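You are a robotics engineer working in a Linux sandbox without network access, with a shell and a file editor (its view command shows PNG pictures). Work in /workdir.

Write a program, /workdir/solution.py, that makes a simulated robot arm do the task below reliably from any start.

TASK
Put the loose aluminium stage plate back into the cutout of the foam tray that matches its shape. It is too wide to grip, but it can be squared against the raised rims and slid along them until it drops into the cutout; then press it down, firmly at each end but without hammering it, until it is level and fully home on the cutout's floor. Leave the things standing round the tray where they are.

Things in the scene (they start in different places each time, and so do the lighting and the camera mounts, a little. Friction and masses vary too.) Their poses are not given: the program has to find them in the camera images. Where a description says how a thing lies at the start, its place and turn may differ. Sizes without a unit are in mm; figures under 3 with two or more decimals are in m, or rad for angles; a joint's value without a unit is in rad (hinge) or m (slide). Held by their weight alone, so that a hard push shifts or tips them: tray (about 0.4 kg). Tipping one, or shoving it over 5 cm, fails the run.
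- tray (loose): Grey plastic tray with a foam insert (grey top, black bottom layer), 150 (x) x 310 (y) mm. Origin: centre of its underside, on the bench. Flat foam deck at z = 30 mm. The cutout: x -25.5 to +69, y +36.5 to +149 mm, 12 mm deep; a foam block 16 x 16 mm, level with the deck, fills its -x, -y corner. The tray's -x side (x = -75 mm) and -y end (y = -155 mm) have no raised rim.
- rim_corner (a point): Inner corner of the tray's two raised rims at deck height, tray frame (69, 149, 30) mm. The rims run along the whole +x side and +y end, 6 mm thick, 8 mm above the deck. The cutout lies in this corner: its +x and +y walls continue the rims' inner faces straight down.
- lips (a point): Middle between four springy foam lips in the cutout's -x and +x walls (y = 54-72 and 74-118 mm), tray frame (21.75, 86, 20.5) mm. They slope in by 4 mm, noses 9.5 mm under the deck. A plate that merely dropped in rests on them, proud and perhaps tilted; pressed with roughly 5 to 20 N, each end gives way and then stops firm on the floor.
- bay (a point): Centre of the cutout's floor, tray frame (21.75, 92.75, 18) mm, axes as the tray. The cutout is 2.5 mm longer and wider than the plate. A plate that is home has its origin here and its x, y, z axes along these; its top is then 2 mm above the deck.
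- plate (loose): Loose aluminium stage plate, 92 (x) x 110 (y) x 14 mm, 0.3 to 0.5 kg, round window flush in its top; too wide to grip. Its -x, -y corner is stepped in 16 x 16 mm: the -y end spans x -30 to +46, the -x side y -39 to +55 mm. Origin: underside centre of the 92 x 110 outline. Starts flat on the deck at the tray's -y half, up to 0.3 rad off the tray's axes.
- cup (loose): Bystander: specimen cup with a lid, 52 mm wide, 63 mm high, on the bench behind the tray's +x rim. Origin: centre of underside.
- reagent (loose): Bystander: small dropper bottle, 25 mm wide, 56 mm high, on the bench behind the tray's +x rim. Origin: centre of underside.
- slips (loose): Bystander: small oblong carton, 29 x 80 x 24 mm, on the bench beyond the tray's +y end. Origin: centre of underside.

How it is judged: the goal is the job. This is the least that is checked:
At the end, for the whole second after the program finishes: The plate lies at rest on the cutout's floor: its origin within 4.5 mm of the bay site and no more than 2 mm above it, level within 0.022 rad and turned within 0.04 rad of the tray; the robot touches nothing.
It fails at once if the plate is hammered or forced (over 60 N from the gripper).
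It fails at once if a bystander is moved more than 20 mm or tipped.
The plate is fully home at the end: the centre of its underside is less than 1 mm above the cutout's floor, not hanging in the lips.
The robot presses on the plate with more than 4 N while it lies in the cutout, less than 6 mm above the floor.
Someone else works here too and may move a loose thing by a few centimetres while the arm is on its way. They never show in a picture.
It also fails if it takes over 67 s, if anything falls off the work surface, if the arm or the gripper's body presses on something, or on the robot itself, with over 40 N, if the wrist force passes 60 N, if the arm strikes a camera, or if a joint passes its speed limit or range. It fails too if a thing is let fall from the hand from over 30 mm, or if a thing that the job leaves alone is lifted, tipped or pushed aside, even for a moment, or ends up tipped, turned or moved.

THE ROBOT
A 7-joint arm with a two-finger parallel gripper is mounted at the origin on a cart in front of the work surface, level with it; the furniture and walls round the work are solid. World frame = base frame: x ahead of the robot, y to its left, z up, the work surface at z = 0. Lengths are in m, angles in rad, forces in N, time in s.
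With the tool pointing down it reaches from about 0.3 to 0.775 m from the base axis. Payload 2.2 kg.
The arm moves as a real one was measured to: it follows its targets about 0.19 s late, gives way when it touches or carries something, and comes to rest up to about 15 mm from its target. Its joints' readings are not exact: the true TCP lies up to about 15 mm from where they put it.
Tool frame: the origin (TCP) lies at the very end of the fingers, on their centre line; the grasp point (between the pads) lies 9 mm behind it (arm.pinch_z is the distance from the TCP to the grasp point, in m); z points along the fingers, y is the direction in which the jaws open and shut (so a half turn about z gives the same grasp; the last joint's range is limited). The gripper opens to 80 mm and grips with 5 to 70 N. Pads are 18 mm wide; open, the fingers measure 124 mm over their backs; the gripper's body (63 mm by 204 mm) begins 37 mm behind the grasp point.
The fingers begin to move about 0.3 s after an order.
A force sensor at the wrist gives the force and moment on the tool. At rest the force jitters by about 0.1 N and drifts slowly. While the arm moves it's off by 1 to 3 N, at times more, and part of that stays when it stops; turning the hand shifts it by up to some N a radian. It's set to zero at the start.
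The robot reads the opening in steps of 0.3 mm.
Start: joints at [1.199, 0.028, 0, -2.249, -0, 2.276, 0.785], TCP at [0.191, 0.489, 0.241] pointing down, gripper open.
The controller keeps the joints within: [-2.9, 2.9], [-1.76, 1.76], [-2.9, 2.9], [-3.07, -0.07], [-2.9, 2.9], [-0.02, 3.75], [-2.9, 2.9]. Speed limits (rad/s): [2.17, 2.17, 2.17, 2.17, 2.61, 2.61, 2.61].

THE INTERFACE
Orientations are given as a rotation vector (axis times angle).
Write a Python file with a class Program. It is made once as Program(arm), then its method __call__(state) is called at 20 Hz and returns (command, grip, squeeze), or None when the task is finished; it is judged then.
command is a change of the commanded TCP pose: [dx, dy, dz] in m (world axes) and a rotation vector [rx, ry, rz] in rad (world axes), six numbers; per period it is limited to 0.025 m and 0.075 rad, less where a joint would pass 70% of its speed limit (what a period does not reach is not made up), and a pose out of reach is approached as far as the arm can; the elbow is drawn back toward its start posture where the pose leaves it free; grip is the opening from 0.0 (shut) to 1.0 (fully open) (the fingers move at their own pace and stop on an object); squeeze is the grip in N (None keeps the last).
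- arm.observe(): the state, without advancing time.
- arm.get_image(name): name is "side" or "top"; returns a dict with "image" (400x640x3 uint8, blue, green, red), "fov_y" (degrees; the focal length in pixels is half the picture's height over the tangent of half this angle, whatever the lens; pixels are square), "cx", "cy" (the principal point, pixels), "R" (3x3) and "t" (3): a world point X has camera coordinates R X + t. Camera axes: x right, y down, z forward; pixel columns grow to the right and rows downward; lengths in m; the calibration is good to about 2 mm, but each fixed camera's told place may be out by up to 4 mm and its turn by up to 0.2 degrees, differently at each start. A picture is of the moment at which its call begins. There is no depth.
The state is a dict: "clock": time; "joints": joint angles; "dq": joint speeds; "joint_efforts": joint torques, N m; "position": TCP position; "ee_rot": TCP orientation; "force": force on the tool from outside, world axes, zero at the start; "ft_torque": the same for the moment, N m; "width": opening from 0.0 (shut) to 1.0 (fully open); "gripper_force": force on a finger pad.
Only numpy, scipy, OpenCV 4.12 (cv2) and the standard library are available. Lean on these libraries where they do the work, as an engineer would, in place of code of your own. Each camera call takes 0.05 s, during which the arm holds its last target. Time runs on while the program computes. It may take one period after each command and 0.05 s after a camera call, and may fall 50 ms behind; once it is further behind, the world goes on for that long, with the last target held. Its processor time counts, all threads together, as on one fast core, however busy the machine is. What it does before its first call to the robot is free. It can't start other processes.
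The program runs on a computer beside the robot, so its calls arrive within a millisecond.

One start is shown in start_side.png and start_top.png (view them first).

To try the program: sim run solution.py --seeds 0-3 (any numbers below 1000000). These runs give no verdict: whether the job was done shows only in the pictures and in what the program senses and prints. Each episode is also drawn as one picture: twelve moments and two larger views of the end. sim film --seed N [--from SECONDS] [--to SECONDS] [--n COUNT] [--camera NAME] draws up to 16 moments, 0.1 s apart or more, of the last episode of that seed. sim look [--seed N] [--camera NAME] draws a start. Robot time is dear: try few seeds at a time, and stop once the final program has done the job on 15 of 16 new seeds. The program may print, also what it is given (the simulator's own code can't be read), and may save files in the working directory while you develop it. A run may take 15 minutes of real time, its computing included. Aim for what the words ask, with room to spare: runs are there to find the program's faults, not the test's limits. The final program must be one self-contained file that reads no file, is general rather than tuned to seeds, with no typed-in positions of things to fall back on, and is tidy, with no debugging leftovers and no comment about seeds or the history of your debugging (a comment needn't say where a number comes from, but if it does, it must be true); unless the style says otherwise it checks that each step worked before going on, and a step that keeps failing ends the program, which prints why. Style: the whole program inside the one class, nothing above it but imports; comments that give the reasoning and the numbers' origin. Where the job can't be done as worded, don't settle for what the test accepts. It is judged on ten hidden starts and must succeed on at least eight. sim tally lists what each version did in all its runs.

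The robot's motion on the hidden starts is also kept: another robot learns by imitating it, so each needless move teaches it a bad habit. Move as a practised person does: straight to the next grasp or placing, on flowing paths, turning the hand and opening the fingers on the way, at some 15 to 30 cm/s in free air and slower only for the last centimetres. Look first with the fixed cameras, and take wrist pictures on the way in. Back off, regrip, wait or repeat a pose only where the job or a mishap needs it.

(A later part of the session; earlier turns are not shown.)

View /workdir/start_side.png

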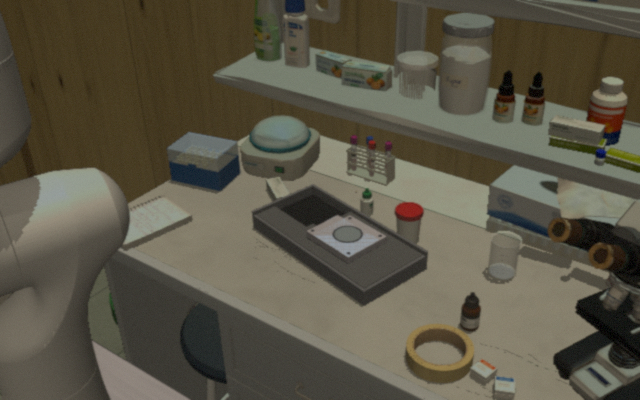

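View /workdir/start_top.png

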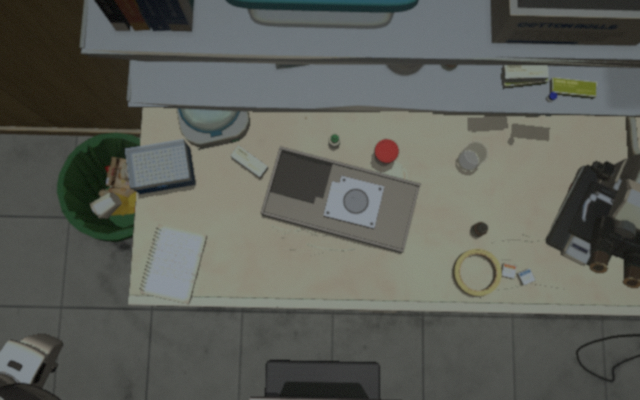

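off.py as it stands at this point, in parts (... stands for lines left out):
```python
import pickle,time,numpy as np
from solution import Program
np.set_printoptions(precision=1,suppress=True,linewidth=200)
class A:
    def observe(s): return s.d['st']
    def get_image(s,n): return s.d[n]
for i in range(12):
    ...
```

```bash
cd /workdir; cat > solution.py <<'E'
import itertools

import cv2
import numpy as np
from scipy.spatial.transform import Rotation


class Program:
    """Slides the stage plate along the tray's rim into its cutout and presses it home.

    The shut fingertips rest lightly on the plate's top: rubber holds on aluminium much
    better than the plate does on the deck, so the plate goes with them and swivels about
    them like a caster. The tray slips at under 4 N, too close to the 2 N that the slide
    takes to feel the rims by force, so the top camera guides the slide. Touch gives heights.

    Poses are (x, y, z, roll, pitch, yaw) in the world as the top camera sees it. The steps
    are generators that yield one command per period.
    """

    # Sizes from the task's description.
    DECK, THICK, DEPTH = 0.030, 0.014, 0.012
    BAY = np.array([0.02175, 0.09275, 0.018])       # tray frame
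    CORNER = np.array([0.069 - 0.046, 0.149 - 0.055])  # plate's centre when it meets both rims
    PERIOD, LAG = 0.05, 0.19

    # Spots on the plate's top, all off the window. Pushed at PIVOT, behind its centre and on
    # the side away from the rim, the plate swings its nose to the rim and is squared by it.
    PIVOT = np.array([-0.026, -0.021, THICK])
    ENDS = np.array([[0.0, -0.038, THICK], [0.0, 0.037, THICK]])

    # Tool frame, from the pads' 18 mm size: the tips' edge that touches when the hand leans
    # back, and the middle of the pads' flank that the side camera sees.
    HEEL = np.array([-0.008, 0.0, 0.0])
    PADS = np.array([-0.009, 0.0, -0.009])

    DRAG_N = 4.5         # twice the drag on the plate, so that the fingertips keep their hold
    PRESS_N = 27.0       # past the 20 N of the stiffest lips, under half the 60 N limit
    TOUCH_SPEED = 0.025  # for the last millimetres before a touch
    ATTEMPTS = 3

    class Setback(Exception):
        """A step did not work; the text says why."""

    def __init__(self, arm):
        self.arm = arm
        self.side_link = np.eye(4)    # top camera's world -> side camera's world
        self.tip_error = np.zeros(3)  # true TCP less the one the joints report
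        self.pad_errors = []
        self.build_models()
        self.steps = self.job()

    def __call__(self, state):
        self.state = state
        command = next(self.steps, None)
        return None if command is None else (command, 0.0, 20.0)

    # ---------------------------------------------------------------- geometry

    @staticmethod
    def turn(yaw):
        return Rotation.from_euler("z", yaw).as_matrix()

    @staticmethod
    def place(pose, points):
        return Rotation.from_euler("xyz", pose[3:]).apply(points) + pose[:3]

    @staticmethod
    def limit(vector, length):
        return vector * min(1.0, length / max(np.linalg.norm(vector), 1e-12))

    @staticmethod
    def project(view, points):
        h = points @ view["P"][:, :3].T + view["P"][:, 3]
        return h[..., :2] / h[..., 2:]

    def in_tray(self):
        """The plate's pose in the tray's frame."""
        pose = self.plate - self.tray
        pose[:3] = self.turn(-self.tray[5]) @ pose[:3]
        return pose

    def build_models(self):
        """Edge models: rows of (point, 1 mm step along the edge), brighter side on the right."""
        def path(corners, z):
            rows = []
            for a, b in itertools.pairwise(np.array(corners, float)):
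                length = np.linalg.norm(b - a)
                for s in np.linspace(4, length - 4, int(length / 4) - 1):
                    rows.append([*(a + (b - a) * s / length), z, *(b - a) / length, 0])
            return np.array(rows) * 1e-3

        def circle(x, y, radius, count, sense):
            a = np.linspace(0, 2 * np.pi, count, endpoint=False)
            c, s, z = np.cos(a), np.sin(a), np.zeros(count)
            return np.c_[x + radius * c, y + radius * s, z + 14, -sense * s, sense * c, z] * 1e-3

        # Shadows on the bench mimic the tray's outline, so its pose is first taken from the
        # cutout's edges and, in the side view, the deck's two open edges.
        near = path([(-25.5, 149), (-25.5, 52.5), (-9.5, 52.5), (-9.5, 36.5), (69, 36.5)], 30)
        self.cutout_edges = np.vstack([near, path([(69, 36.5), (69, 149), (-25.5, 149)], 38)])
        self.deck_edges = np.vstack([near, path([(69, -155), (-75, -155), (-75, 149)], 30)])
        self.tray_edges = np.vstack([self.cutout_edges,
                                     path([(75, -155), (75, 155), (-75, 155)], 38),
                                     path([(-75, 155), (-75, -155), (75, -155)], 30)])
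        # The window's dark ring and the four holes were measured in the cameras' pictures.
        outline = [(-30, -39), (-46, -39), (-46, 55), (46, 55), (46, -55), (-30, -55), (-30, -39)]
        holes = [circle(x, y, 3, 6, 1) for x, y in [(-38, -31), (-38, 47), (38, 47), (38, -47)]]
        self.plate_edges = np.vstack([path(outline, 14), circle(0, 4, 27, 30, 1),
                                      circle(0, 4, 23, 30, -1), *holes])

    # ------------------------------------------------------------------ vision

    def picture(self, name):
        """A grey picture with its projection and a mask of what the arm leaves free."""
        self.state = self.arm.observe()
        shot = self.arm.get_image(name)
        grey = cv2.cvtColor(shot["image"], cv2.COLOR_BGR2GRAY).astype(np.float32)
        focal = grey.shape[0] / 2 / np.tan(np.radians(shot["fov_y"]) / 2)
        K = np.array([[focal, 0, shot["cx"]], [0, focal, shot["cy"]], [0, 0, 1]])
        P = K @ np.c_[shot["R"], shot["t"]] @ (self.side_link if name == "side" else np.eye(4))
        view = {"name": name, "grey": grey, "P": P, "eye": -np.linalg.solve(P[:, :3], P[:, 3]),
                "free": np.ones(grey.shape, np.uint8)}
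        tcp = self.state["position"] + self.tip_error
        hand = Rotation.from_rotvec(self.state["ee_rot"]).as_matrix()
        outward = self.turn(np.arctan2(tcp[1], tcp[0]))
        back = -0.21 * hand[:, 2]
        for axes, origin, *spans in [
                (hand, tcp, (-.014, .014), (-.025, .025), (-.046, .003)),        # fingers
                (hand, tcp, (-.028, .028), (-.105, .105), (-.125, -.045)),       # gripper's body
                (hand, tcp, (-.035, .035), (0, .09), (-.19, -.12)),              # last link's lug
                (hand, tcp, (-.045, .045), (-.045, .045), (-.31, -.12)),         # wrist
                (outward, tcp + back, (-.3, -.035), (-.06, .125), (-.06, .05))]:  # forearm
            self.blank(view, np.array(list(itertools.product(*spans))) @ axes.T + origin)
        return view

    def blank(self, view, corners):
        pixels = self.project(view, corners).round().astype(np.int32)
        cv2.fillConvexPoly(view["free"], cv2.convexHull(pixels), 0)

    def search(self, view, edges, pose, reach, sweep, cell):
        """The best match of a flat-lying model within reach (m) and sweep (rad) of a pose.

        It correlates edge directions in a bird's-eye copy of the picture, so that the
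        lighting hardly counts.
        """
        size = np.abs(edges[:, :2]).max(0)
        span = np.ceil(size / cell).astype(int) + 1
        template = np.zeros((*(2 * span[::-1] + 1), 2), np.float32)
        col, row = (edges[:, :2] / cell + span).round().astype(int).T
        template[row, col] = np.c_[edges[:, 4], -edges[:, 3]] * 1e3
        half = span + int(reach / cell)
        step = 1.2 * cell / size.max()
        best, found = -np.inf, pose.copy()
        for yaw in pose[5] + np.arange(-sweep, sweep + step / 2, step):
            axes = self.turn(yaw)[:, :2] * cell
            origin = pose[:3] + [0, 0, edges[0, 2]] - axes @ half
            warp = view["P"] @ np.vstack([np.c_[axes, origin], [0, 0, 1]])
            flat, free = (cv2.warpPerspective(view[layer], warp, tuple(2 * half + 1),
                                              flags=cv2.WARP_INVERSE_MAP | cv2.INTER_LINEAR)
                          for layer in ("grey", "free"))
            gx, gy = cv2.Sobel(flat, -1, 1, 0), cv2.Sobel(flat, -1, 0, 1)
            weight = free / (cv2.magnitude(gx, gy) + 40)
            scores = cv2.matchTemplate(cv2.merge([gx * weight, gy * weight]), template, cv2.TM_CCORR)
            _, score, _, at = cv2.minMaxLoc(scores)
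            if score > best:
                best = score
                found[:2], found[5] = (origin + axes @ (at + span))[:2], yaw
        return found

    def edge_offsets(self, view, edges, pose, reach):
        """For each model point: pixels to the picture's edge, their change with the pose,
        the edge's strength (0 to 1) and whether the point is in sight."""
        pixels = self.project(view, self.place(pose, edges[:, :3]))
        along = self.project(view, self.place(pose, edges[:, :3] + edges[:, 3:])) - pixels
        along /= np.linalg.norm(along, axis=1, keepdims=True)
        normal = np.c_[-along[:, 1], along[:, 0]]
        steps = np.arange(-reach - 1, reach + 1.1, 0.5)
        grid = pixels[:, None] + steps[:, None] * normal[:, None]
        profile = np.mean([cv2.remap(view["grey"], (grid + k * along[:, None]).astype(np.float32),
                                     None, cv2.INTER_LINEAR) for k in (-1, 0, 1)], axis=0)
        seen = cv2.remap(view["free"], grid.astype(np.float32), None, cv2.INTER_NEAREST).all(1)
        slope = profile[:, 2:] - profile[:, :-2]
        peak = slope[:, 1:-1].argmax(1) + 1
        a, b, c = (slope[np.arange(len(peak)), peak + k] for k in (-1, 0, 1))
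        offset = steps[peak + 1] + 0.25 * (a - c) / np.minimum(a - 2 * b + c, -1e-6)
        # A slope under 2.5 grey levels a pixel counts as noise.
        strength = np.clip((b - 2.5) / 6, 0, 1) * (seen & (b >= a) & (b >= c))
        moved = [self.project(view, self.place(pose + d, edges[:, :3])) for d in 1e-4 * np.eye(6)]
        return offset, ((moved - pixels) * normal).sum(2).T / 1e-4, strength, seen

    def fit(self, views, edges, prior, shift=0.02, yaw=0.2, rise=1e-6, reaches=(4, 2, 1.5)):
        """Robust least-squares fit of a model's edges; shift, yaw and rise are the prior's
        spreads. Returns the pose and the share of the points in sight that agree with it."""
        information = np.diag(np.array([shift, shift, rise, rise / 0.04, rise / 0.04, yaw]) ** -2)
        pose = prior.copy()
        for reach in reaches:
            found = [self.edge_offsets(view, edges, pose, reach) for view in views]
            offset, J, strength, seen = map(np.concatenate, zip(*found))
            change = np.zeros(6)
            for scale in (reach / 2, reach / 3, 0.6, 0.5):
                weight = strength / (1 + ((offset - J @ change) / scale) ** 2)
                change = np.linalg.solve(information + J.T @ (J * weight[:, None]),
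                                         J.T @ (weight * offset) + information @ (prior - pose))
            pose += change
        agree = (strength > 0.1) & (np.abs(offset - J @ change) < 0.8)
        # The worse edge direction counts: the long edges fit however far a thing is off lengthwise.
        across = np.tile(np.abs(edges[:, 3]) > np.abs(edges[:, 4]), len(views))
        return pose, min(agree[part].sum() / max(seen[part].sum(), 10) for part in (across, ~across))

    def first_look(self):
        """Finds tray and plate anywhere round the middle of the top view, and ties the side
        camera to the top one: their told poses disagree by up to a centimetre."""
        top, side = self.picture("top"), self.picture("side")
        ray = np.linalg.solve(top["P"][:, :3], [*np.array(top["grey"].shape[::-1]) / 2, 1])
        middle = np.r_[top["eye"] - ray * top["eye"][2] / ray[2], 0, 0, 0]
        tray = self.search(top, self.tray_edges, middle, 0.22, 0.7, 0.005)
        tray, _ = self.fit([top], self.cutout_edges, tray, reaches=(6, 3, 1.5))
        plate = np.r_[self.place(tray, [0, -0.05, self.DECK]), tray[3:]]
        plate = self.search(top, self.plate_edges, plate, 0.08, 0.6, 0.003)
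        plate, plate_score = self.fit([top], self.plate_edges, plate)
        side_tray, side_score = self.fit([side], self.deck_edges, tray, reaches=(8, 4, 2, 1.5))
        side_plate, _ = self.fit([side], self.plate_edges, plate + side_tray - tray)
        # The deck's long edge in the side view gives the tray's turn better than the cutout does.
        tray[5] = plate[5] + side_tray[5] - side_plate[5]
        tray, tray_score = self.fit([top], self.cutout_edges, tray, yaw=0.001, reaches=(2, 1.5, 1.5))
        if min(tray_score, plate_score, side_score) < 0.5:
            raise self.Setback("the cameras do not show the tray and the plate")
        self.tray, self.plate = tray, plate
        self.side_link[:3, :3] = self.turn(side_tray[5] - tray[5])
        self.side_link[:3, 3] = side_tray[:3] - self.side_link[:3, :3] @ tray[:3]
        # For following the tray, keep the edges that show in this light, where they show.
        offset, J, strength, _ = self.edge_offsets(top, self.tray_edges, tray, 1.5)
        slope = J[:, :3] * [1, 1, 0] @ self.turn(tray[5])
        self.tray_edges[:, :3] += slope * (offset / (slope ** 2).sum(1))[:, None]
        self.tray_edges = self.tray_edges[strength > 0.5]

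    def follow(self, view, edges, pose, shift, yaw):
        """Updates a pose, searching round it if the thing has been moved; also says if it was seen."""
        near, score = self.fit([view], edges, pose, shift, yaw)
        if score < 0.6:
            far, far_score = self.fit([view], edges, self.search(view, edges, pose, 0.07, 0.35, 0.003))
            if far_score > max(0.6, score + 0.15):
                return far, True
        return (near, True) if score > 0.4 else (pose, False)

    def track(self):
        """Updates plate and tray from the top camera; returns whether it saw the plate."""
        view = self.picture("top")
        self.plate, seen = self.follow(view, self.plate_edges, self.plate, 0.003, 0.05)
        box = list(itertools.product((-.047, .047), (-.056, .056), (0, self.THICK)))
        self.blank(view, self.place(self.plate, box))
        self.tray, _ = self.follow(view, self.tray_edges, self.tray, 0.0007, 0.004)
        return seen

    def find_pads(self):
        """Measures the TCP's error across the side camera's line of sight. The shut pads show
        as a black spot, some 9 pixels wide, that is darker than all four of its sides."""
        view = self.picture("side")
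        told = self.state["position"] + Rotation.from_rotvec(self.state["ee_rot"]).apply(self.PADS)
        expected = self.project(view, told)
        reach, gap = 14, 7  # pixels: 25 mm of error in arm and camera; from the spot to its sides
        patch = cv2.getRectSubPix(view["grey"], (2 * (reach + gap) + 1,) * 2, tuple(expected))
        core, rim = (np.log(cv2.blur(patch, (n, n)) + 5) for n in (7, 3))
        sides = np.min([np.roll(rim, k, axis) for k in (-gap, gap) for axis in (0, 1)], axis=0)
        _, contrast, _, at = cv2.minMaxLoc((sides - core)[gap:-gap, gap:-gap])
        if contrast > 0.25:
            ray = np.linalg.solve(view["P"][:, :3], [*(expected + at - reach), 1])
            self.sight = ray / np.linalg.norm(ray)
            self.pad_errors.append(view["eye"] + self.sight * (self.sight @ (told - view["eye"])) - told)
            self.tip_error = np.median(self.pad_errors, axis=0)

    # ------------------------------------------------------------------ motion

    def start_servo(self):
        self.state = self.arm.observe()
        self.started = self.clock = self.state["clock"] - self.PERIOD
        self.goal, self.sent = self.state["position"].copy(), self.state["position"].copy()
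        self.trail = np.tile(self.goal, (3, 1))
        self.first_rot = self.sent_rot = Rotation.from_rotvec(self.state["ee_rot"])
        self.speed, self.zero, self.trim = np.zeros(3), np.zeros(3), np.zeros(6)
        # Leaning back takes the wrist out of the top camera's view of the plate. Near the base
        # less is needed, and more would fold the elbow to the end of its range. The heading
        # turns the pads' flank to the side camera and keeps the hand away from the bystanders.
        spots = self.place(self.plate, self.PIVOT), self.place(self.tray, self.BAY + self.PIVOT)
        reach = min(np.hypot(*spot[:2]) for spot in spots)
        lean = np.clip(1.7 * (reach - 0.35), 0.05, 0.33)
        self.working_rot = Rotation.from_euler("xyz", [np.pi, -lean, 0.25])

    def force(self):
        return self.state["force"] - self.zero

    def tip(self):
        """Where the fingertips' touching edge truly is."""
        hand = Rotation.from_rotvec(self.state["ee_rot"])
        return self.state["position"] + hand.apply(self.HEEL) + self.tip_error

    def servo(self, velocity, load=None, pinned=False, accel=0.7):
        """One period's command: moves the goal at a velocity and trims the arm's target.

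        Joint friction leaves the arm millimetres off, so a PI loop holds it to where a merely
        late arm would be. With a load it holds that downward force instead of a height, and
        if pinned also no force sideways.
        """
        self.state = state = self.arm.observe()
        dt, self.clock = min(state["clock"] - self.clock, 0.12), state["clock"]
        ahead = self.goal
        for stage in self.trail:
            stage += (ahead - stage) * dt / (dt + self.LAG / 3)
            ahead = stage
        self.speed = self.speed + self.limit(velocity - self.speed, accel * dt)
        self.goal = self.goal + self.speed * dt
        turned = min((self.clock - self.started) / 2.0, 1.0)  # the hand turns on the way in
        aim = self.first_rot * (self.first_rot.inv() * self.working_rot) ** (turned ** 2 * (3 - 2 * turned))
        twist = (aim * Rotation.from_rotvec(state["ee_rot"]).inv()).as_rotvec()
        error = np.r_[np.clip(self.trail[-1] - state["position"], -0.006, 0.006), twist * (turned == 1)]
        if load is None:
            rate = 3.0 * np.clip(1.3 - np.linalg.norm(self.speed) / 0.1, 0.15, 1)
        else:
            rate = 4.0
            axes = slice(0, 3) if pinned else slice(2, 3)
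            error[axes] = 0.0012 * np.clip(self.force() - [0, 0, load], -5, 5)[axes]
        self.trim += rate * dt * error
        offset = self.trim + np.repeat([0.5, 0.2], 3) * error
        # Steps stay inside the controller's limits, so that sent remains its true target.
        step = self.limit(self.goal + offset[:3] - self.sent, 0.022)
        twist = self.limit((Rotation.from_rotvec(offset[3:]) * aim * self.sent_rot.inv()).as_rotvec(), 0.06)
        self.sent = self.sent + step
        self.sent_rot = Rotation.from_rotvec(twist) * self.sent_rot
        return np.r_[step, twist]

    def toward(self, gap, top_speed):
        """The velocity that closes a gap, braking at 0.4 m/s^2."""
        return self.limit(6.0 * gap, min(top_speed, np.sqrt(2 * 0.4 * np.linalg.norm(gap))))

    def halt(self):
        """Makes the present place the goal, without a jump in the arm's target."""
        self.trim[:3] += self.goal - self.state["position"]
        self.goal = self.state["position"].copy()
        self.trail[:] = self.goal
        self.speed = np.zeros(3)

    # ------------------------------------------------------------------- steps

    def land(self, spot, margin, watch=False):
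        """Flies to a spot on the plate and touches down, slowly from margin above it.
        With watch it keeps looking, since plate or tray may be moved meanwhile."""
        sure, heel = not watch, self.working_rot.apply(self.HEEL)
        cameras = itertools.cycle(["side", "top"])
        for tick in range(160):
            target = self.place(self.plate, spot) - self.tip_error - heel
            # An arc round the base, as the chord would fold the elbow too far.
            (r0, a0), (r1, a1) = ((np.hypot(x, y), np.arctan2(y, x)) for x, y, _ in (self.goal, target))
            gap = self.turn(a0) @ [r1 - r0, r0 * (a1 - a0), 0]
            far, height = np.linalg.norm(gap), self.goal[2] - target[2]
            if watch and far < 0.25 and tick % 2:
                if next(cameras) == "side" and far > 0.01:
                    self.find_pads()
                else:
                    sure = self.track()
            # The glide path is a gentle slope that bends over into the vertical.
            slope, bend = 0.22 * watch, margin * np.exp(-far / 0.02)
            path = 2 * margin - bend + slope * far
            sink = 5 * (height - path) + (slope + bend / 0.02) * np.linalg.norm(self.speed[:2])
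            if far < 0.004 and sure:
                sink = max(sink, self.TOUCH_SPEED)
            yield self.servo(self.toward(gap, 0.27) - [0, 0, np.clip(sink, -0.12, 0.12)])
            if self.state["position"][2] - target[2] > margin:
                self.zero += 0.3 * self.force() * (far < 0.04)  # the sensor's offset changes on the way
            elif self.force()[2] > 2.5 and far < 0.01:
                self.free_trim = self.trim.copy()
                self.halt()
                return
            if height < -margin - 0.012:
                break
        raise self.Setback("the fingers did not find the plate's top")

    def slide(self):
        """Steers the plate to the long rim and along it into the corner, where it drops."""
        last, start, going, missed = self.tip(), self.tray.copy(), False, 0
        for tick in range(160):
            # Between pictures the plate goes with the fingertips and swivels about them.
            tip = self.tip()
            move, lever = (tip - last) * [1, 1, 0], (self.plate[:3] - tip) * [1, 1, 0]
            swivel = np.cross(move, lever)[2] / 0.07 ** 2
            self.plate += np.r_[move + swivel * np.cross([0, 0, 1], lever), 0, 0, swivel]
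            self.plate[2] = min(self.DECK, tip[2] - self.THICK)
            last = tip
            if tick % 2:
                missed = 0 if self.track() else missed + 1
            x, y, _, _, _, yaw = self.in_tray()
            ahead = self.CORNER[1] - y
            if ahead < 0.0007:
                return
            if missed > 3:
                raise self.Setback("the camera lost the plate")
            if np.linalg.norm(self.tray[:2] - start[:2]) > 0.008:
                raise self.Setback("the plate caught and took the tray along")
            axes = self.turn(self.tray[5])
            lag = axes.T @ (self.goal - self.state["position"])
            lever = axes.T @ (self.plate[:3] - tip) * [1, 1, 0]
            # How far the fingertips are from where they hold the plate flat against the rim.
            across = self.CORNER[0] - 0.0004 - x + (lever - self.turn(-yaw) @ lever)[0]
            # A push through the plate's centre moves it; one across that line turns it.
            push = lever[:2] / np.linalg.norm(lever)
            vx, vy = 0.045 * push + np.clip(-0.25 * yaw, -0.04, 0.04) * np.array([push[1], -push[0]])
            vx = min(vx, 4.0 * (across - lag[0]))
            vy = max(vy, 0.015, 0.065 * np.clip(1.2 - abs(across) / 0.015, 0, 1))
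            vy = min(vy, max(0.012, 3.0 * (ahead - lag[1])))
            going = going or (tick > 1 and self.force()[2] > 0.6 * self.DRAG_N)
            yield self.servo(axes @ [vx, vy, 0] * going, load=self.DRAG_N, accel=0.25)
        raise self.Setback("the plate did not slide into the corner")

    def press(self):
        """Builds up the force in under a second and holds it until the plate stands firm."""
        # The arm gives down and outward under load; metres a newton, measured by pressing.
        give = self.turn(np.arctan2(self.goal[1], self.goal[0])) @ [0.0008, 0, 0.0014]
        load, heights = self.DRAG_N, []
        for _ in range(60):
            rise = min(1.4, self.PRESS_N - load)
            load += rise
            self.trim[:3] -= give * rise
            yield self.servo(np.zeros(3), load=load, pinned=True)
            heights = heights + [self.tip()[2]] if self.force()[2] > self.PRESS_N - 3 else []
            if len(heights) >= 5 and np.ptp(heights[-5:]) < 0.0003:
                return self.DECK + self.THICK - heights[-1]
        raise self.Setback("the plate did not stop firm under the press")

    def release(self):
        """Takes the load off the way it was put on, so that nothing is dragged, and starts upward."""
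        self.halt()
        loaded = self.trim.copy()
        periods = max(2, round(self.force()[2] / 3.5))
        for k in range(1, periods + 15):
            self.trim = loaded + (self.free_trim - loaded) * min(k / periods, 1)
            yield self.servo(np.array([0, 0, 0.05 * (k >= periods - 1)]))
            if k >= periods and self.force()[2] < 1.5:
                return

    def back_off(self):
        """Lifts the hand clear, out of both cameras' view of the plate."""
        if self.force()[2] > 1.5:
            yield from self.release()
        target = np.r_[self.goal[:2] - [0.015, 0], self.DECK + self.THICK + 0.055]
        while np.linalg.norm(target - self.goal) > 0.002:
            yield self.servo(self.toward(target - self.goal, 0.2))

    def in_cutout(self):
        x, y, _, _, _, yaw = self.in_tray()
        return np.abs([x, y] - self.BAY[:2]).max() < 0.0025 and abs(yaw) < 0.035

    def check_home(self):
        """Confirms with both cameras that the plate lies level on the cutout's floor."""
        self.plate[2] = self.BAY[2]
        if not (self.track() and self.in_cutout()):
            raise self.Setback("the plate is not in the cutout")
        views = [self.picture("top"), self.picture("side")]
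        pose, score = self.fit(views, self.plate_edges, self.plate, 0.002, 0.02, 0.003)
        self.final = np.r_[pose - self.plate, score]

    def job(self):
        try:
            self.first_look()
        except self.Setback as setback:
            print("Stopped:", setback)
            return
        self.start_servo()
        self.free_trim = self.trim.copy()
        for attempt in range(1):
            try:
                yield from self.land(self.PIVOT, 0.018, watch=True)
                # The touch gives the rest of the TCP's error, along the side camera's line of sight.
                along = self.sight if self.pad_errors else np.array([0, 0, 1.0])
                self.tip_error = self.tip_error + along * (self.DECK + self.THICK - self.tip()[2]) / along[2]
                yield from self.slide()
                self.depths = []
                for end in self.ENDS:
                    yield from self.release()
                    self.plate = np.r_[self.place(self.tray, self.BAY + [0, 0, 0.006]), self.tray[3:]]
                    yield from self.land(end, 0.006)
                    depth = yield from self.press()
                    self.depths.append(depth)
                yield from self.back_off()
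                self.check_home()
                return
            except self.Setback as setback:
                print("Setback:", setback)
                yield from self.back_off()
E
python3 - <<'E'
s=open('/workdir/devtail.py').read()
s=s.replace("            print('id'","""            np.set_printoptions(precision=1,suppress=True,linewidth=200)
            print('tray0',s.log[0]['tray'][[0,1,5]]*1e3,'moved',(s.tray-s.log[0]['tray'])[[0,1,5]]*1e3,'end',s.in_tray()[[0,1,5]]*1e3,'tiperr',s.tip_error*1e3,len(s.pad_errors),'depth',np.array(getattr(s,'depths',[]))*1e3,'final',getattr(s,'final',np.zeros(1))*1e3,'q4 %.2f'%min(l['st']['joints'][3] for l in s.log))
            print('id'""")
s=s.replace("    def __call__","""    def search(s,*a):
        if s.log: print('search at %.2f'%s.state['clock'],'plate' if a[1] is s.plate_edges else 'tray')
        return super().search(*a)
    def __call__""")
s=s.replace("pickle.dump((s.log,s.pics)","s.log[0]['edges']=s.tray_edges; pickle.dump((s.log,s.pics)")
open('/workdir/devtail.py','w').write(s)
s=open('/workdir/show.py').read()
s=s.replace("p.tray_edges[n][::2]","(log[0]['edges'] if n=='top' else p.deck_edges)[::2]").replace(",'%.2f'%l.get('score',0)","")
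open('/workdir/show.py','w').write(s)
s=open('/workdir/off.py').read()
s=s.replace("r[2]","r[1]")
open('/workdir/off.py','w').write(s)
E
python3 off.py; ./go.sh 7;  python3 show.py 7 2 1.7 30
```

View /workdir/z.png

```text
0 [ 561.1  -68.4   -0.    -0.     0.  -242.7] [ -4.2 -44.1  30.    0.   -0.  136.5] [100. 100.  93.  98. 100.] 0.161
1 [498.5 -25.4  -0.   -0.    0.  232.4] [-17.2 -63.   30.    0.   -0.  -47.2] [100. 100.  98. 100. 100.] 0.177
2 [ 542.2  -86.9   -0.    -0.     0.  -207.5] [ -14.2  -65.4   30.     0.    -0.  -140.4] [100. 100.  95. 100. 100.] 0.174
3 [476.2 -74.1  -0.   -0.    0.   42.3] [ -18.1  -65.8   30.     0.     0.  -203.9] [100. 100. 100.  98. 100.] 0.174
4 [ 560.7    2.    -0.    -0.     0.  -215.6] [  -7.5  -67.8   30.     0.     0.  -194.2] [100. 100. 100.  99. 100.] 0.177
5 [ 488.   -11.1   -0.    -0.     0.  -110.3] [ -18.8  -67.5   30.     0.     0.  -271.8] [100. 100.  82.  99. 100.] 0.174
6 [472.8 -17.4  -0.   -0.    0.  -62.3] [ -0.2 -57.1  30.    0.    0.  -99.8] [100. 100. 100. 100. 100.] 0.176
7 [ 556.6   32.5   -0.    -0.     0.  -137. ] [-14.  -46.   30.    0.    0.  195.6] [100. 100.  91.  98. 100.] 0.181
8 [ 507.8  -21.7   -0.    -0.     0.  -159.5] [-12.1 -67.4  30.    0.    0.  -29.7] [100. 100. 100.  99. 100.] 0.174
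9 [452.  -49.1  -0.   -0.    0.  134.3] [ -5.3 -44.   30.    0.    0.  253.9] [100. 100. 100. 100. 100.] 0.169
10 [ 525.4  -79.8   -0.    -0.     0.  -177.3] [ -9.7 -78.5  30.    0.   -0.  205.5] [100. 100. 100.  98. 100.] 0.16
11 [ 534.2   -4.7   -0.    -0.     0.  -237.9] [ -17.4  -43.5   30.     0.    -0.  -220.6] [ 79. 100.  93. 100.  85.] 0.16
seed 7: ran (15.2 s, 0.05 s of it while the program computed)
  peaks : {'wrist_N': 28.26, 'joint_speed': 0.49}
    search at 13.60 plate
    Setback: the plate is not in the cutout
    tray0 [ 556.6   32.5 -137. ] moved [ 0.7 -0.1 -2.3] end [20.9 92.7  2. ] tiperr [ 5.7  8.4 -3.3] 3 depth [13.  12.8] final [0.] q4 -2.50
1 run
1.75 land tcp [-134.1  217.   152.4] 221 e [-34.9  50.1  15.3] F [ 0.7 -0.9  1.1] pl [-14.  -46.   30.    0.    0.  195.6] tr [0. 0. 0.]
1.90 land tcp [-111.4  184.7  143.8] 242 e [-32.1  53.1  15.9] F [ 1.3 -0.8 -0.6] pl [-14.  -46.   30.    0.    0.  195.6] tr [0. 0. 0.]
2.05 land tcp [-93.4 154.9 135.8] 256 e [-31.4  59.9  17.5] F [ 1.  -0.5  0.2] pl [-14.  -46.   30.    0.    0.  195.1] tr [ 0.   0.  -0.3]
2.20 land tcp [-76.1 122.  127.2] 264 e [-28.3  64.9  17.9] F [-0.4 -0.7 -0.6] pl [-14.  -46.   30.    0.    0.  195.1] tr [ 0.   0.  -0.3]
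2.35 land tcp [-60.1  84.5 117.4] 267 e [-23.3  66.4  17.2] F [-0.1 -0.1 -0.1] pl [-14.  -46.   30.    0.    0.  194.4] tr [-0.   0.1 -0.1]
2.50 land tcp [-48.4  44.7 107.3] 267 e [-19.   64.6  17. ] F [ 1.3 -0.4 -0.3] pl [-14.  -46.   30.    0.    0.  194.4] tr [-0.   0.1 -0.1]
2.65 land tcp [-40.4   6.4  98.4] 266 e [-13.8  55.2  19.2] F [ 0.  -1.   0.3] pl [-14.2 -46.   30.    0.    0.  195.6] tr [0.  0.1 0. ]
2.80 land tcp [-34.5 -27.8  89.6] 267 e [-8.3 39.6 23.9] F [-0.2 -0.8 -0.2] pl [-14.2 -46.   30.    0.    0.  195.6] tr [0.  0.1 0. ]
2.95 land tcp [-31.9 -53.1  78.5] 268 e [-5.2 18.5 25.2] F [-0.1 -0.6  0.3] pl [-14.2 -46.1  30.    0.    0.  196.5] tr [0.  0.  0.3]
3.10 land tcp [-31.8 -65.5  64.8] 268 e [-5.   6.1 15.2] F [-0.1 -0.1 -0.7] pl [-14.3 -46.1  30.    0.    0.  196.6] tr [ 0.1 -0.   0.4]
3.25 land tcp [-31.2 -65.6  53.4] 269 e [-4.3  6.1  7.5] F [-0.4  0.2 -0.5] pl [-14.3 -46.2  30.    0.    0.  197.7] tr [-0.   0.   0.3]
3.40 slide tcp [-28.3 -63.1  49.5] 276 e [0. 0. 0.] F [-1.5  0.6  3.7] pl [-14.3 -46.2  30.    0.    0.  197.8] tr [0.  0.  0.4]
3.55 slide tcp [-26.6 -64.4  49.6] 281 e [ 1.6 -1.9  0.1] F [-1.   1.5  3.2] pl [-11.2 -46.5  30.   -0.    0.  215.2] tr [-0.   0.   0.2]
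3.70 slide tcp [-25.9 -64.5  49.4] 285 e [ 0.7 -8.  -0.1] F [-2.2  0.3  4.9] pl [-10.7 -46.3  29.9  -0.    0.  225.8] tr [0.  0.  0.2]
3.85 slide tcp [-25.8 -63.3  49.5] 285 e [ -1.5 -15.6   0. ] F [-0.8 -0.9  4.1] pl [-10.6 -45.2  29.9  -0.    0.  226.2] tr [0.  0.  0.3]
4.00 slide tcp [-25.5 -57.6  49.6] 285 e [ -3.7 -18.5   0.1] F [-0.3 -0.9  3.5] pl [ -9.7 -40.4  30.   -0.    0.  197.3] tr [0.  0.  0.7]
4.15 slide tcp [-24.  -45.4  49.6] 284 e [ -6.3 -13.6   0.1] F [-1.3 -1.1  3.8] pl [ -7.4 -30.2  30.   -0.    0.  107.4] tr [0.  0.  0.2]
4.30 slide tcp [-20.8 -33.1  49.7] 287 e [-9.2 -4.3  0.2] F [-1.3  0.1  4.1] pl [ -2.7 -21.1  30.   -0.    0.   10.5] tr [0.  0.  0.3]
4.45 slide tcp [-16.1 -28.2  49.7] 289 e [-11.2  -1.7   0.2] F [-1.5  1.3  4.6] pl [  2.9 -17.7  30.   -0.    0.  -44.5] tr [-0.   0.   0.4]
4.60 slide tcp [-10.3 -29.3  49.8] 282 e [-10.1  -5.1   0.3] F [-1.7  1.1  3.6] pl [  8.5 -18.4  30.   -0.    0.  -28.7] tr [0.  0.  0.1]
4.75 slide tcp [ -3.6 -30.3  49.7] 276 e [ -5.8 -10.4   0.2] F [-1.4  0.3  4.2] pl [ 14.8 -17.8  30.   -0.    0.   12.5] tr [0.1 0.  0.2]
4.90 slide tcp [  1.5 -26.9  49.7] 277 e [ -1.5 -15.7   0.2] F [-1.2 -0.8  4.6] pl [ 20.1 -13.7  30.   -0.    0.   29.3] tr [0.  0.  0.2]
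5.05 slide tcp [  3.4 -18.5  49.7] 279 e [ -0.3 -17.1   0.2] F [-1.1 -0.9  5. ] pl [ 21.7  -6.4  30.   -0.    0.  -13.6] tr [0.  0.  0.4]
5.20 slide tcp [ 2.9 -6.8 49.8] 279 e [ -1.2 -15.2   0.3] F [-1.  -0.7  4.3] pl [ 21.2   4.1  30.   -0.    0.  -51.1] tr [0.1 0.1 0.3]
5.35 slide tcp [ 2.4  3.9 49.8] 278 e [ -1.8 -14.2   0.3] F [-1.1 -1.   4.2] pl [ 20.9  14.5  30.   -0.    0.  -60.3] tr [0.  0.  0.2]
5.50 slide tcp [ 3.  11.3 49.8] 277 e [ -1.1 -16.6   0.3] F [-1.4 -0.5  4.6] pl [ 21.7  22.   30.   -0.    0.  -53.1] tr [0.  0.  0.2]
5.65 slide tcp [ 4.1 18.2 49.8] 275 e [ -0.1 -19.4   0.4] F [-1.1 -1.1  4.2] pl [ 22.6  29.3  30.   -0.    0.  -35.4] tr [0.  0.  0.2]
5.80 slide tcp [ 4.3 27.9 49.8] 276 e [  0.  -19.4   0.3] F [-1.6 -1.   4.7] pl [ 22.6  39.1  30.   -0.    0.  -33.3] tr [ 0.1  0.  -0. ]
5.95 slide tcp [ 4.2 40.2 50.1] 277 e [ -0.2 -16.9   0.6] F [-1.7 -0.8  4.5] pl [ 22.4  51.   30.   -0.    0.  -37.6] tr [0. 0. 0.]
6.10 slide tcp [ 3.9 52.1 50.1] 278 e [ -0.5 -14.5   0.7] F [-0.9 -0.3  3.5] pl [ 22.   62.6  30.   -0.    0.  -24.8] tr [-0.  -0.   0.2]
6.25 slide tcp [ 4.1 60.5 49.4] 278 e [ -0.7 -13.   -0. ] F [-1.2  0.2  4.5] pl [21.5 70.7 29.9 -0.   0.   3.5] tr [0.  0.  0.2]
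6.40 slide tcp [ 4.4 66.4 48.9] 276 e [ -0.7 -11.4  -0.6] F [-1.1 -0.2  3.8] pl [21.6 76.1 29.4 -0.   0.  14.3] tr [-0.   0.   0.2]
6.55 slide tcp [ 4.4 71.8 48.2] 274 e [-0.8 -8.7 -1.3] F [-1.3 -0.1  3.9] pl [21.5 81.1 28.8 -0.   0.  17. ] tr [-0.   0.1  0.1]
6.70 slide tcp [ 4.4 76.6 47.6] 274 e [-1.  -5.8 -1.9] F [-1.7 -0.3  4.5] pl [21.3 85.7 28.2 -0.   0.  19.4] tr [-0.   0.1  0.3]
6.85 slide tcp [ 4.5 80.  47.4] 275 e [-1.  -4.2 -2.1] F [-1.9 -0.4  3.8] pl [21.5 89.1 27.9 -0.   0.  21. ] tr [-0.   0.   0.4]
7.00 slide tcp [ 4.6 81.9 46.8] 275 e [-0.8 -4.2 -2.7] F [-0.4  0.5  0.6] pl [21.8 90.7 27.3 -0.   0.  22.9] tr [-0.   0.   0.5]
7.15 slide tcp [ 5.  84.  43.3] 272 e [-1.2 -3.8 -6.1] F [-1.  -0.2  2.6] pl [20.7 92.3 23.9 -0.   0.  -0.3] tr [0.  0.  0.3]
7.30 slide tcp [ 6.  85.4 40.8] 270 e [-0.4 -4.3 -8.7] F [-0.2  0.9  0.6] pl [22.1 92.7 21.3 -0.   0.  -7.6] tr [ 0.   0.  -0.3]
7.45 relea tcp [ 6.7 86.5 39.4] 269 e [ 0.5  0.6 -8. ] F [-1.3 -1.   3.6] pl [22.2 93.7 20.5 -0.   0.   2.4] tr [ 0.   0.  -0.3]
7.55 land tcp [ 7.  86.8 39.7] 270 e [  0.    2.5 -12.5] F [-1.  -0.1  0.9] pl [21.7 92.7 24.   0.   0.   0. ] tr [ 0.   0.  -0.3]
7.65 land tcp [ 8.1 88.2 41.6] 275 e [ -2.8  11.4 -13.7] F [ 0.   1.3 -0.6] pl [21.7 92.7 24.   0.   0.   0. ] tr [ 0.   0.  -0.3]
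7.75 land tcp [10.1 88.8 45.7] 282 e [-7.  24.1 -8.8] F [-0.3  1.7 -0.4] pl [21.7 92.7 24.   0.   0.   0. ] tr [ 0.   0.  -0.3]
7.85 land tcp [13.9 85.3 50.8] 291 e [-7.  28.8 -1.3] F [-0.1  1.6  0.1] pl [21.7 92.7 24.   0.   0.   0. ] tr [ 0.   0.  -0.3]
7.95 land tcp [18.7 75.5 53.7] 296 e [-4.  23.1  3. ] F [-0.2  0.3  0.5] pl [21.7 92.7 24.   0.   0.   0. ] tr [ 0.   0.  -0.3]
8.05 land tcp [22.8 62.6 53.7] 296 e [-0.8 12.1  4.7] F [-0.  -0.3  0. ] pl [21.7 92.7 24.   0.   0.   0. ] tr [ 0.   0.  -0.3]
8.15 land tcp [25.8 52.5 53.6] 296 e [1.7 3.  7.1] F [-0.1 -0.5 -0.1] pl [21.7 92.7 24.   0.   0.   0. ] tr [ 0.   0.  -0.3]
8.25 land tcp [26.3 48.5 52.4] 294 e [ 2.  -0.5  8.5] F [ 0.2 -0.5 -0.1] pl [21.7 92.7 24.   0.   0.   0. ] tr [ 0.   0.  -0.3]
8.35 land tcp [24.5 50.2 49.9] 289 e [0.2 1.4 8.4] F [ 0.5  0.2 -0.4] pl [21.7 92.7 24.   0.   0.   0. ] tr [ 0.   0.  -0.3]
8.45 land tcp [21.8 53.6 46.3] 284 e [-2.6  4.9  7.4] F [-0.3  1.2  0.1] pl [21.7 92.7 24.   0.   0.   0. ] tr [ 0.   0.  -0.3]
8.55 land tcp [19.7 54.6 42.7] 278 e [-4.7  5.9  6.2] F [-0.4  1.1  0.3] pl [21.7 92.7 24.   0.   0.   0. ] tr [ 0.   0.  -0.3]
8.65 press tcp [19.5 52.9 40. ] 274 e [0. 0. 0.] F [-2.8  2.5  4.1] pl [21.7 92.7 24.   0.   0.   0. ] tr [ 0.   0.  -0.3]
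8.75 press tcp [20.6 52.3 40.1] 275 e [ 1.2 -0.6  0.1] F [-1.6  1.9  3. ] pl [21.7 92.7 24.   0.   0.   0. ] tr [ 0.   0.  -0.3]
8.85 press tcp [20.4 52.3 39.6] 274 e [ 1.  -0.6 -0.4] F [-0.4  0.5  7.1] pl [21.7 92.7 24.   0.   0.   0. ] tr [ 0.   0.  -0.3]
8.95 press tcp [20.5 52.2 39. ] 275 e [ 1.  -0.7 -1. ] F [-0.3  0.4  9. ] pl [21.7 92.7 24.   0.   0.   0. ] tr [ 0.   0.  -0.3]
9.05 press tcp [20.8 52.2 37.6] 279 e [ 1.4 -0.8 -2.4] F [0.4 2.1 8.1] pl [21.7 92.7 24.   0.   0.   0. ] tr [ 0.   0.  -0.3]
9.15 press tcp [20.9 52.4 37.1] 285 e [ 1.5 -0.6 -2.9] F [-4.3 -0.3 18.2] pl [21.7 92.7 24.   0.   0.   0. ] tr [ 0.   0.  -0.3]
9.25 press tcp [20.8 52.4 37. ] 290 e [ 1.3 -0.6 -3. ] F [-1.2  0.7 17.3] pl [21.7 92.7 24.   0.   0.   0. ] tr [ 0.   0.  -0.3]
9.35 press tcp [20.6 52.5 36.9] 298 e [ 1.2 -0.5 -3.1] F [-2.2  0.1 22.7] pl [21.7 92.7 24.   0.   0.   0. ] tr [ 0.   0.  -0.3]
9.45 press tcp [20.5 52.5 36.8] 302 e [ 1.1 -0.4 -3.2] F [-2.3  0.  25.2] pl [21.7 92.7 24.   0.   0.   0. ] tr [ 0.   0.  -0.3]
9.55 press tcp [20.5 52.5 36.7] 303 e [ 1.  -0.4 -3.3] F [-1.3 -0.  26.9] pl [21.7 92.7 24.   0.   0.   0. ] tr [ 0.   0.  -0.3]
9.65 relea tcp [20.5 52.5 36.7] 303 e [ 0. -0. -0.] F [-2.1 -0.2 27. ] pl [21.7 92.7 24.   0.   0.   0. ] tr [ 0.   0.  -0.3]
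9.75 relea tcp [20.6 52.5 36.8] 303 e [0.1 0.  0.1] F [-2.5 -0.2 25. ] pl [21.7 92.7 24.   0.   0.   0. ] tr [ 0.   0.  -0.3]
9.85 relea tcp [20.7 52.6 37.1] 303 e [0.2 0.1 0.4] F [-2.  -0.4 19. ] pl [21.7 92.7 24.   0.   0.   0. ] tr [ 0.   0.  -0.3]
9.95 relea tcp [20.9 52.6 37.3] 298 e [ 0.4  0.1 -3.6] F [-2.  -0.4 13.3] pl [21.7 92.7 24.   0.   0.   0. ] tr [ 0.   0.  -0.3]
10.05 relea tcp [21.1 52.6 37.8] 289 e [ 0.7  0.1 -8.2] F [-1.4 -0.2  5.6] pl [21.7 92.7 24.   0.   0.   0. ] tr [ 0.   0.  -0.3]
10.15 land tcp [21.2 52.6 38.4] 280 e [  0.5  -1.6 -12.4] F [-0.9  0.4  0.3] pl [21.7 92.7 24.   0.   0.   0. ] tr [ 0.   0.  -0.3]
10.25 land tcp [21.5 53.3 39.6] 278 e [ -0.2  -9.6 -15.2] F [-0.5  0.9 -0.5] pl [21.7 92.7 24.   0.   0.   0. ] tr [ 0.   0.  -0.3]
10.35 land tcp [22.  54.9 42.5] 278 e [ -1.2 -23.2 -14.1] F [-0.7  0.4 -0.8] pl [21.7 92.7 24.   0.   0.   0. ] tr [ 0.   0.  -0.3]
10.45 land tcp [23.  59.8 47.4] 278 e [ -1.2 -36.2  -7.7] F [-0.  -0.6  0.2] pl [21.7 92.7 24.   0.   0.   0. ] tr [ 0.   0.  -0.3]
10.55 land tcp [23.9 72.3 52.5] 278 e [ -0.7 -37.1  -0.6] F [-0.2 -0.4  0.9] pl [21.7 92.7 24.   0.   0.   0. ] tr [ 0.   0.  -0.3]
10.65 land tcp [23.3 90.6 56.1] 278 e [ -1.3 -26.    4.9] F [-0.5  1.   0.6] pl [21.7 92.7 24.   0.   0.   0. ] tr [ 0.   0.  -0.3]
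10.75 land tcp [ 21.2 108.6  57.9] 279 e [ -3.3 -11.5   7.7] F [-0.3  0.7 -0.1] pl [21.7 92.7 24.   0.   0.   0. ] tr [ 0.   0.  -0.3]
10.85 land tcp [ 19.5 119.8  56.3] 279 e [-5.  -2.1  8.6] F [-0.1  0.8  0.1] pl [21.7 92.7 24.   0.   0.   0. ] tr [ 0.   0.  -0.3]
10.95 land tcp [ 19.6 122.3  52.3] 276 e [-4.8 -0.4  7.1] F [ 0.3 -0.1 -0.5] pl [21.7 92.7 24.   0.   0.   0. ] tr [ 0.   0.  -0.3]
11.05 land tcp [ 21.7 120.   47.7] 272 e [-2.8 -3.1  5. ] F [ 0.  -0.3 -0.3] pl [21.7 92.7 24.   0.   0.   0. ] tr [ 0.   0.  -0.3]
11.15 land tcp [ 24.2 117.1  44. ] 269 e [-0.2 -6.3  3.8] F [ 0.1 -1.2 -0.3] pl [21.7 92.7 24.   0.   0.   0. ] tr [ 0.   0.  -0.3]
11.25 land tcp [ 25.8 116.4  41.6] 268 e [ 1.4 -7.1  3.9] F [-0.  -1.3 -0.1] pl [21.7 92.7 24.   0.   0.   0. ] tr [ 0.   0.  -0.3]
11.35 land tcp [ 25.7 118.7  40.1] 268 e [ 1.3 -4.8  4.9] F [ 0.3 -1.3  0.1] pl [21.7 92.7 24.   0.   0.   0. ] tr [ 0.   0.  -0.3]
11.45 land tcp [ 24.4 122.3  38.7] 266 e [-0.  -1.3  6. ] F [ 0.3 -1.2  0.1] pl [21.7 92.7 24.   0.   0.   0. ] tr [ 0.   0.  -0.3]
11.55 press tcp [ 24.1 123.3  38.2] 266 e [ 0.2 -0.1  0. ] F [-0.7 -2.4  3.4] pl [21.7 92.7 24.   0.   0.   0. ] tr [ 0.   0.  -0.3]
11.65 press tcp [ 24.2 123.2  37.9] 266 e [ 0.3 -0.2 -0.2] F [-1.7 -1.7  6. ] pl [21.7 92.7 24.   0.   0.   0. ] tr [ 0.   0.  -0.3]
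11.75 press tcp [ 25.  123.3  37.6] 274 e [ 1.  -0.1 -0.5] F [-3.9 -2.  11.8] pl [21.7 92.7 24.   0.   0.   0. ] tr [ 0.   0.  -0.3]
11.85 press tcp [ 24.9 123.3  37.6] 285 e [ 0.9 -0.1 -0.5] F [-2.  -0.1 11.7] pl [21.7 92.7 24.   0.   0.   0. ] tr [ 0.   0.  -0.3]
11.95 press tcp [ 24.7 123.4  37.4] 297 e [ 0.7  0.  -0.7] F [-1.4 -0.1 15.2] pl [21.7 92.7 24.   0.   0.   0. ] tr [ 0.   0.  -0.3]
12.05 press tcp [ 24.6 123.5  37.3] 304 e [ 0.6  0.1 -0.8] F [-1.6 -0.7 18.2] pl [21.7 92.7 24.   0.   0.   0. ] tr [ 0.   0.  -0.3]
12.15 press tcp [ 24.5 123.5  37.2] 305 e [ 0.5  0.1 -0.9] F [-0.9 -0.6 20. ] pl [21.7 92.7 24.   0.   0.   0. ] tr [ 0.   0.  -0.3]
12.25 press tcp [ 24.4 123.5  37. ] 304 e [ 0.4  0.1 -1.1] F [-1.5 -0.9 24. ] pl [21.7 92.7 24.   0.   0.   0. ] tr [ 0.   0.  -0.3]
12.35 press tcp [ 24.3 123.4  36.9] 304 e [ 0.3  0.  -1.2] F [-1.4 -0.9 26.5] pl [21.7 92.7 24.   0.   0.   0. ] tr [ 0.   0.  -0.3]
12.45 relea tcp [ 24.3 123.4  36.9] 304 e [0. 0. 0.] F [-1.7 -0.7 27.7] pl [21.7 92.7 24.   0.   0.   0. ] tr [ 0.   0.  -0.3]
12.55 relea tcp [ 24.3 123.4  36.9] 304 e [-0. -0. -0.] F [-2.  -0.7 27.9] pl [21.7 92.7 24.   0.   0.   0. ] tr [ 0.   0.  -0.3]
12.65 relea tcp [ 24.5 123.5  37.2] 304 e [0.2 0.1 0.3] F [-2.  -1.7 22.1] pl [21.7 92.7 24.   0.   0.   0. ] tr [ 0.   0.  -0.3]
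12.75 relea tcp [ 24.7 123.6  37.5] 301 e [ 0.4  0.2 -1.2] F [-2.  -2.4 16.1] pl [21.7 92.7 24.   0.   0.   0. ] tr [ 0.   0.  -0.3]
12.85 relea tcp [ 24.9 123.6  37.8] 295 e [ 0.6  0.2 -5.8] F [-2.6 -2.3  9.7] pl [21.7 92.7 24.   0.   0.   0. ] tr [ 0.   0.  -0.3]
12.95 relea tcp [ 25.4 123.7  38.4] 288 e [  1.1   0.3 -10.2] F [-1.5 -1.7  2.3] pl [21.7 92.7 24.   0.   0.   0. ] tr [ 0.   0.  -0.3]
13.05 back_ tcp [ 26.3 124.2  39.2] 285 e [  4.    1.  -19.3] F [ 0.  -0.7 -0.1] pl [21.7 92.7 24.   0.   0.   0. ] tr [ 0.   0.  -0.3]
13.15 back_ tcp [ 27.4 124.9  41.1] 285 e [  9.8   2.4 -32.6] F [ 0.  -0.7 -0.6] pl [21.7 92.7 24.   0.   0.   0. ] tr [ 0.   0.  -0.3]
13.25 back_ tcp [ 28.5 125.6  47. ] 286 e [ 14.9   3.7 -39.2] F [ 0.2 -0.7 -1.3] pl [21.7 92.7 24.   0.   0.   0. ] tr [ 0.   0.  -0.3]
13.35 back_ tcp [ 29.1 126.5  58.5] 286 e [ 17.6   4.9 -34.2] F [ 1.  -1.2 -0.4] pl [21.7 92.7 24.   0.   0.   0. ] tr [ 0.   0.  -0.3]
13.45 back_ tcp [ 27.3 126.8  72.9] 287 e [ 16.9   5.3 -23.1] F [ 0.9 -0.9  0.3] pl [21.7 92.7 24.   0.   0.   0. ] tr [ 0.   0.  -0.3]
13.55 back_ tcp [ 23.8 126.1  85.5] 286 e [ 13.9   4.7 -12. ] F [ 0.2 -1.3 -0. ] pl [21.7 92.7 24.   0.   0.   0. ] tr [ 0.   0.  -0.3]
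13.70 back_ tcp [ 17.7 123.7  96.4] 283 e [17.3  3.6 -2.2] F [ 0.  -1.2  0.2] pl [20.9 92.7 18.  -0.  -0.   2. ] tr [ 0.7  0.  -2.3]
13.80 back_ tcp [ 13.1 121.7  97.5] 278 e [15.4  2.  -1.3] F [ 1.  -0.9  0.7] pl [20.9 92.7 18.  -0.  -0.   2. ] tr [ 0.7  0.  -2.3]
13.90 end tcp [  5.4 119.9  94.9] 267 e [ 8.6  0.3 -4. ] F [-0.3 -1.2 -0.8] pl [20.9 92.7 18.  -0.  -0.   2. ] tr [ 0.7  0.  -2.3]
```

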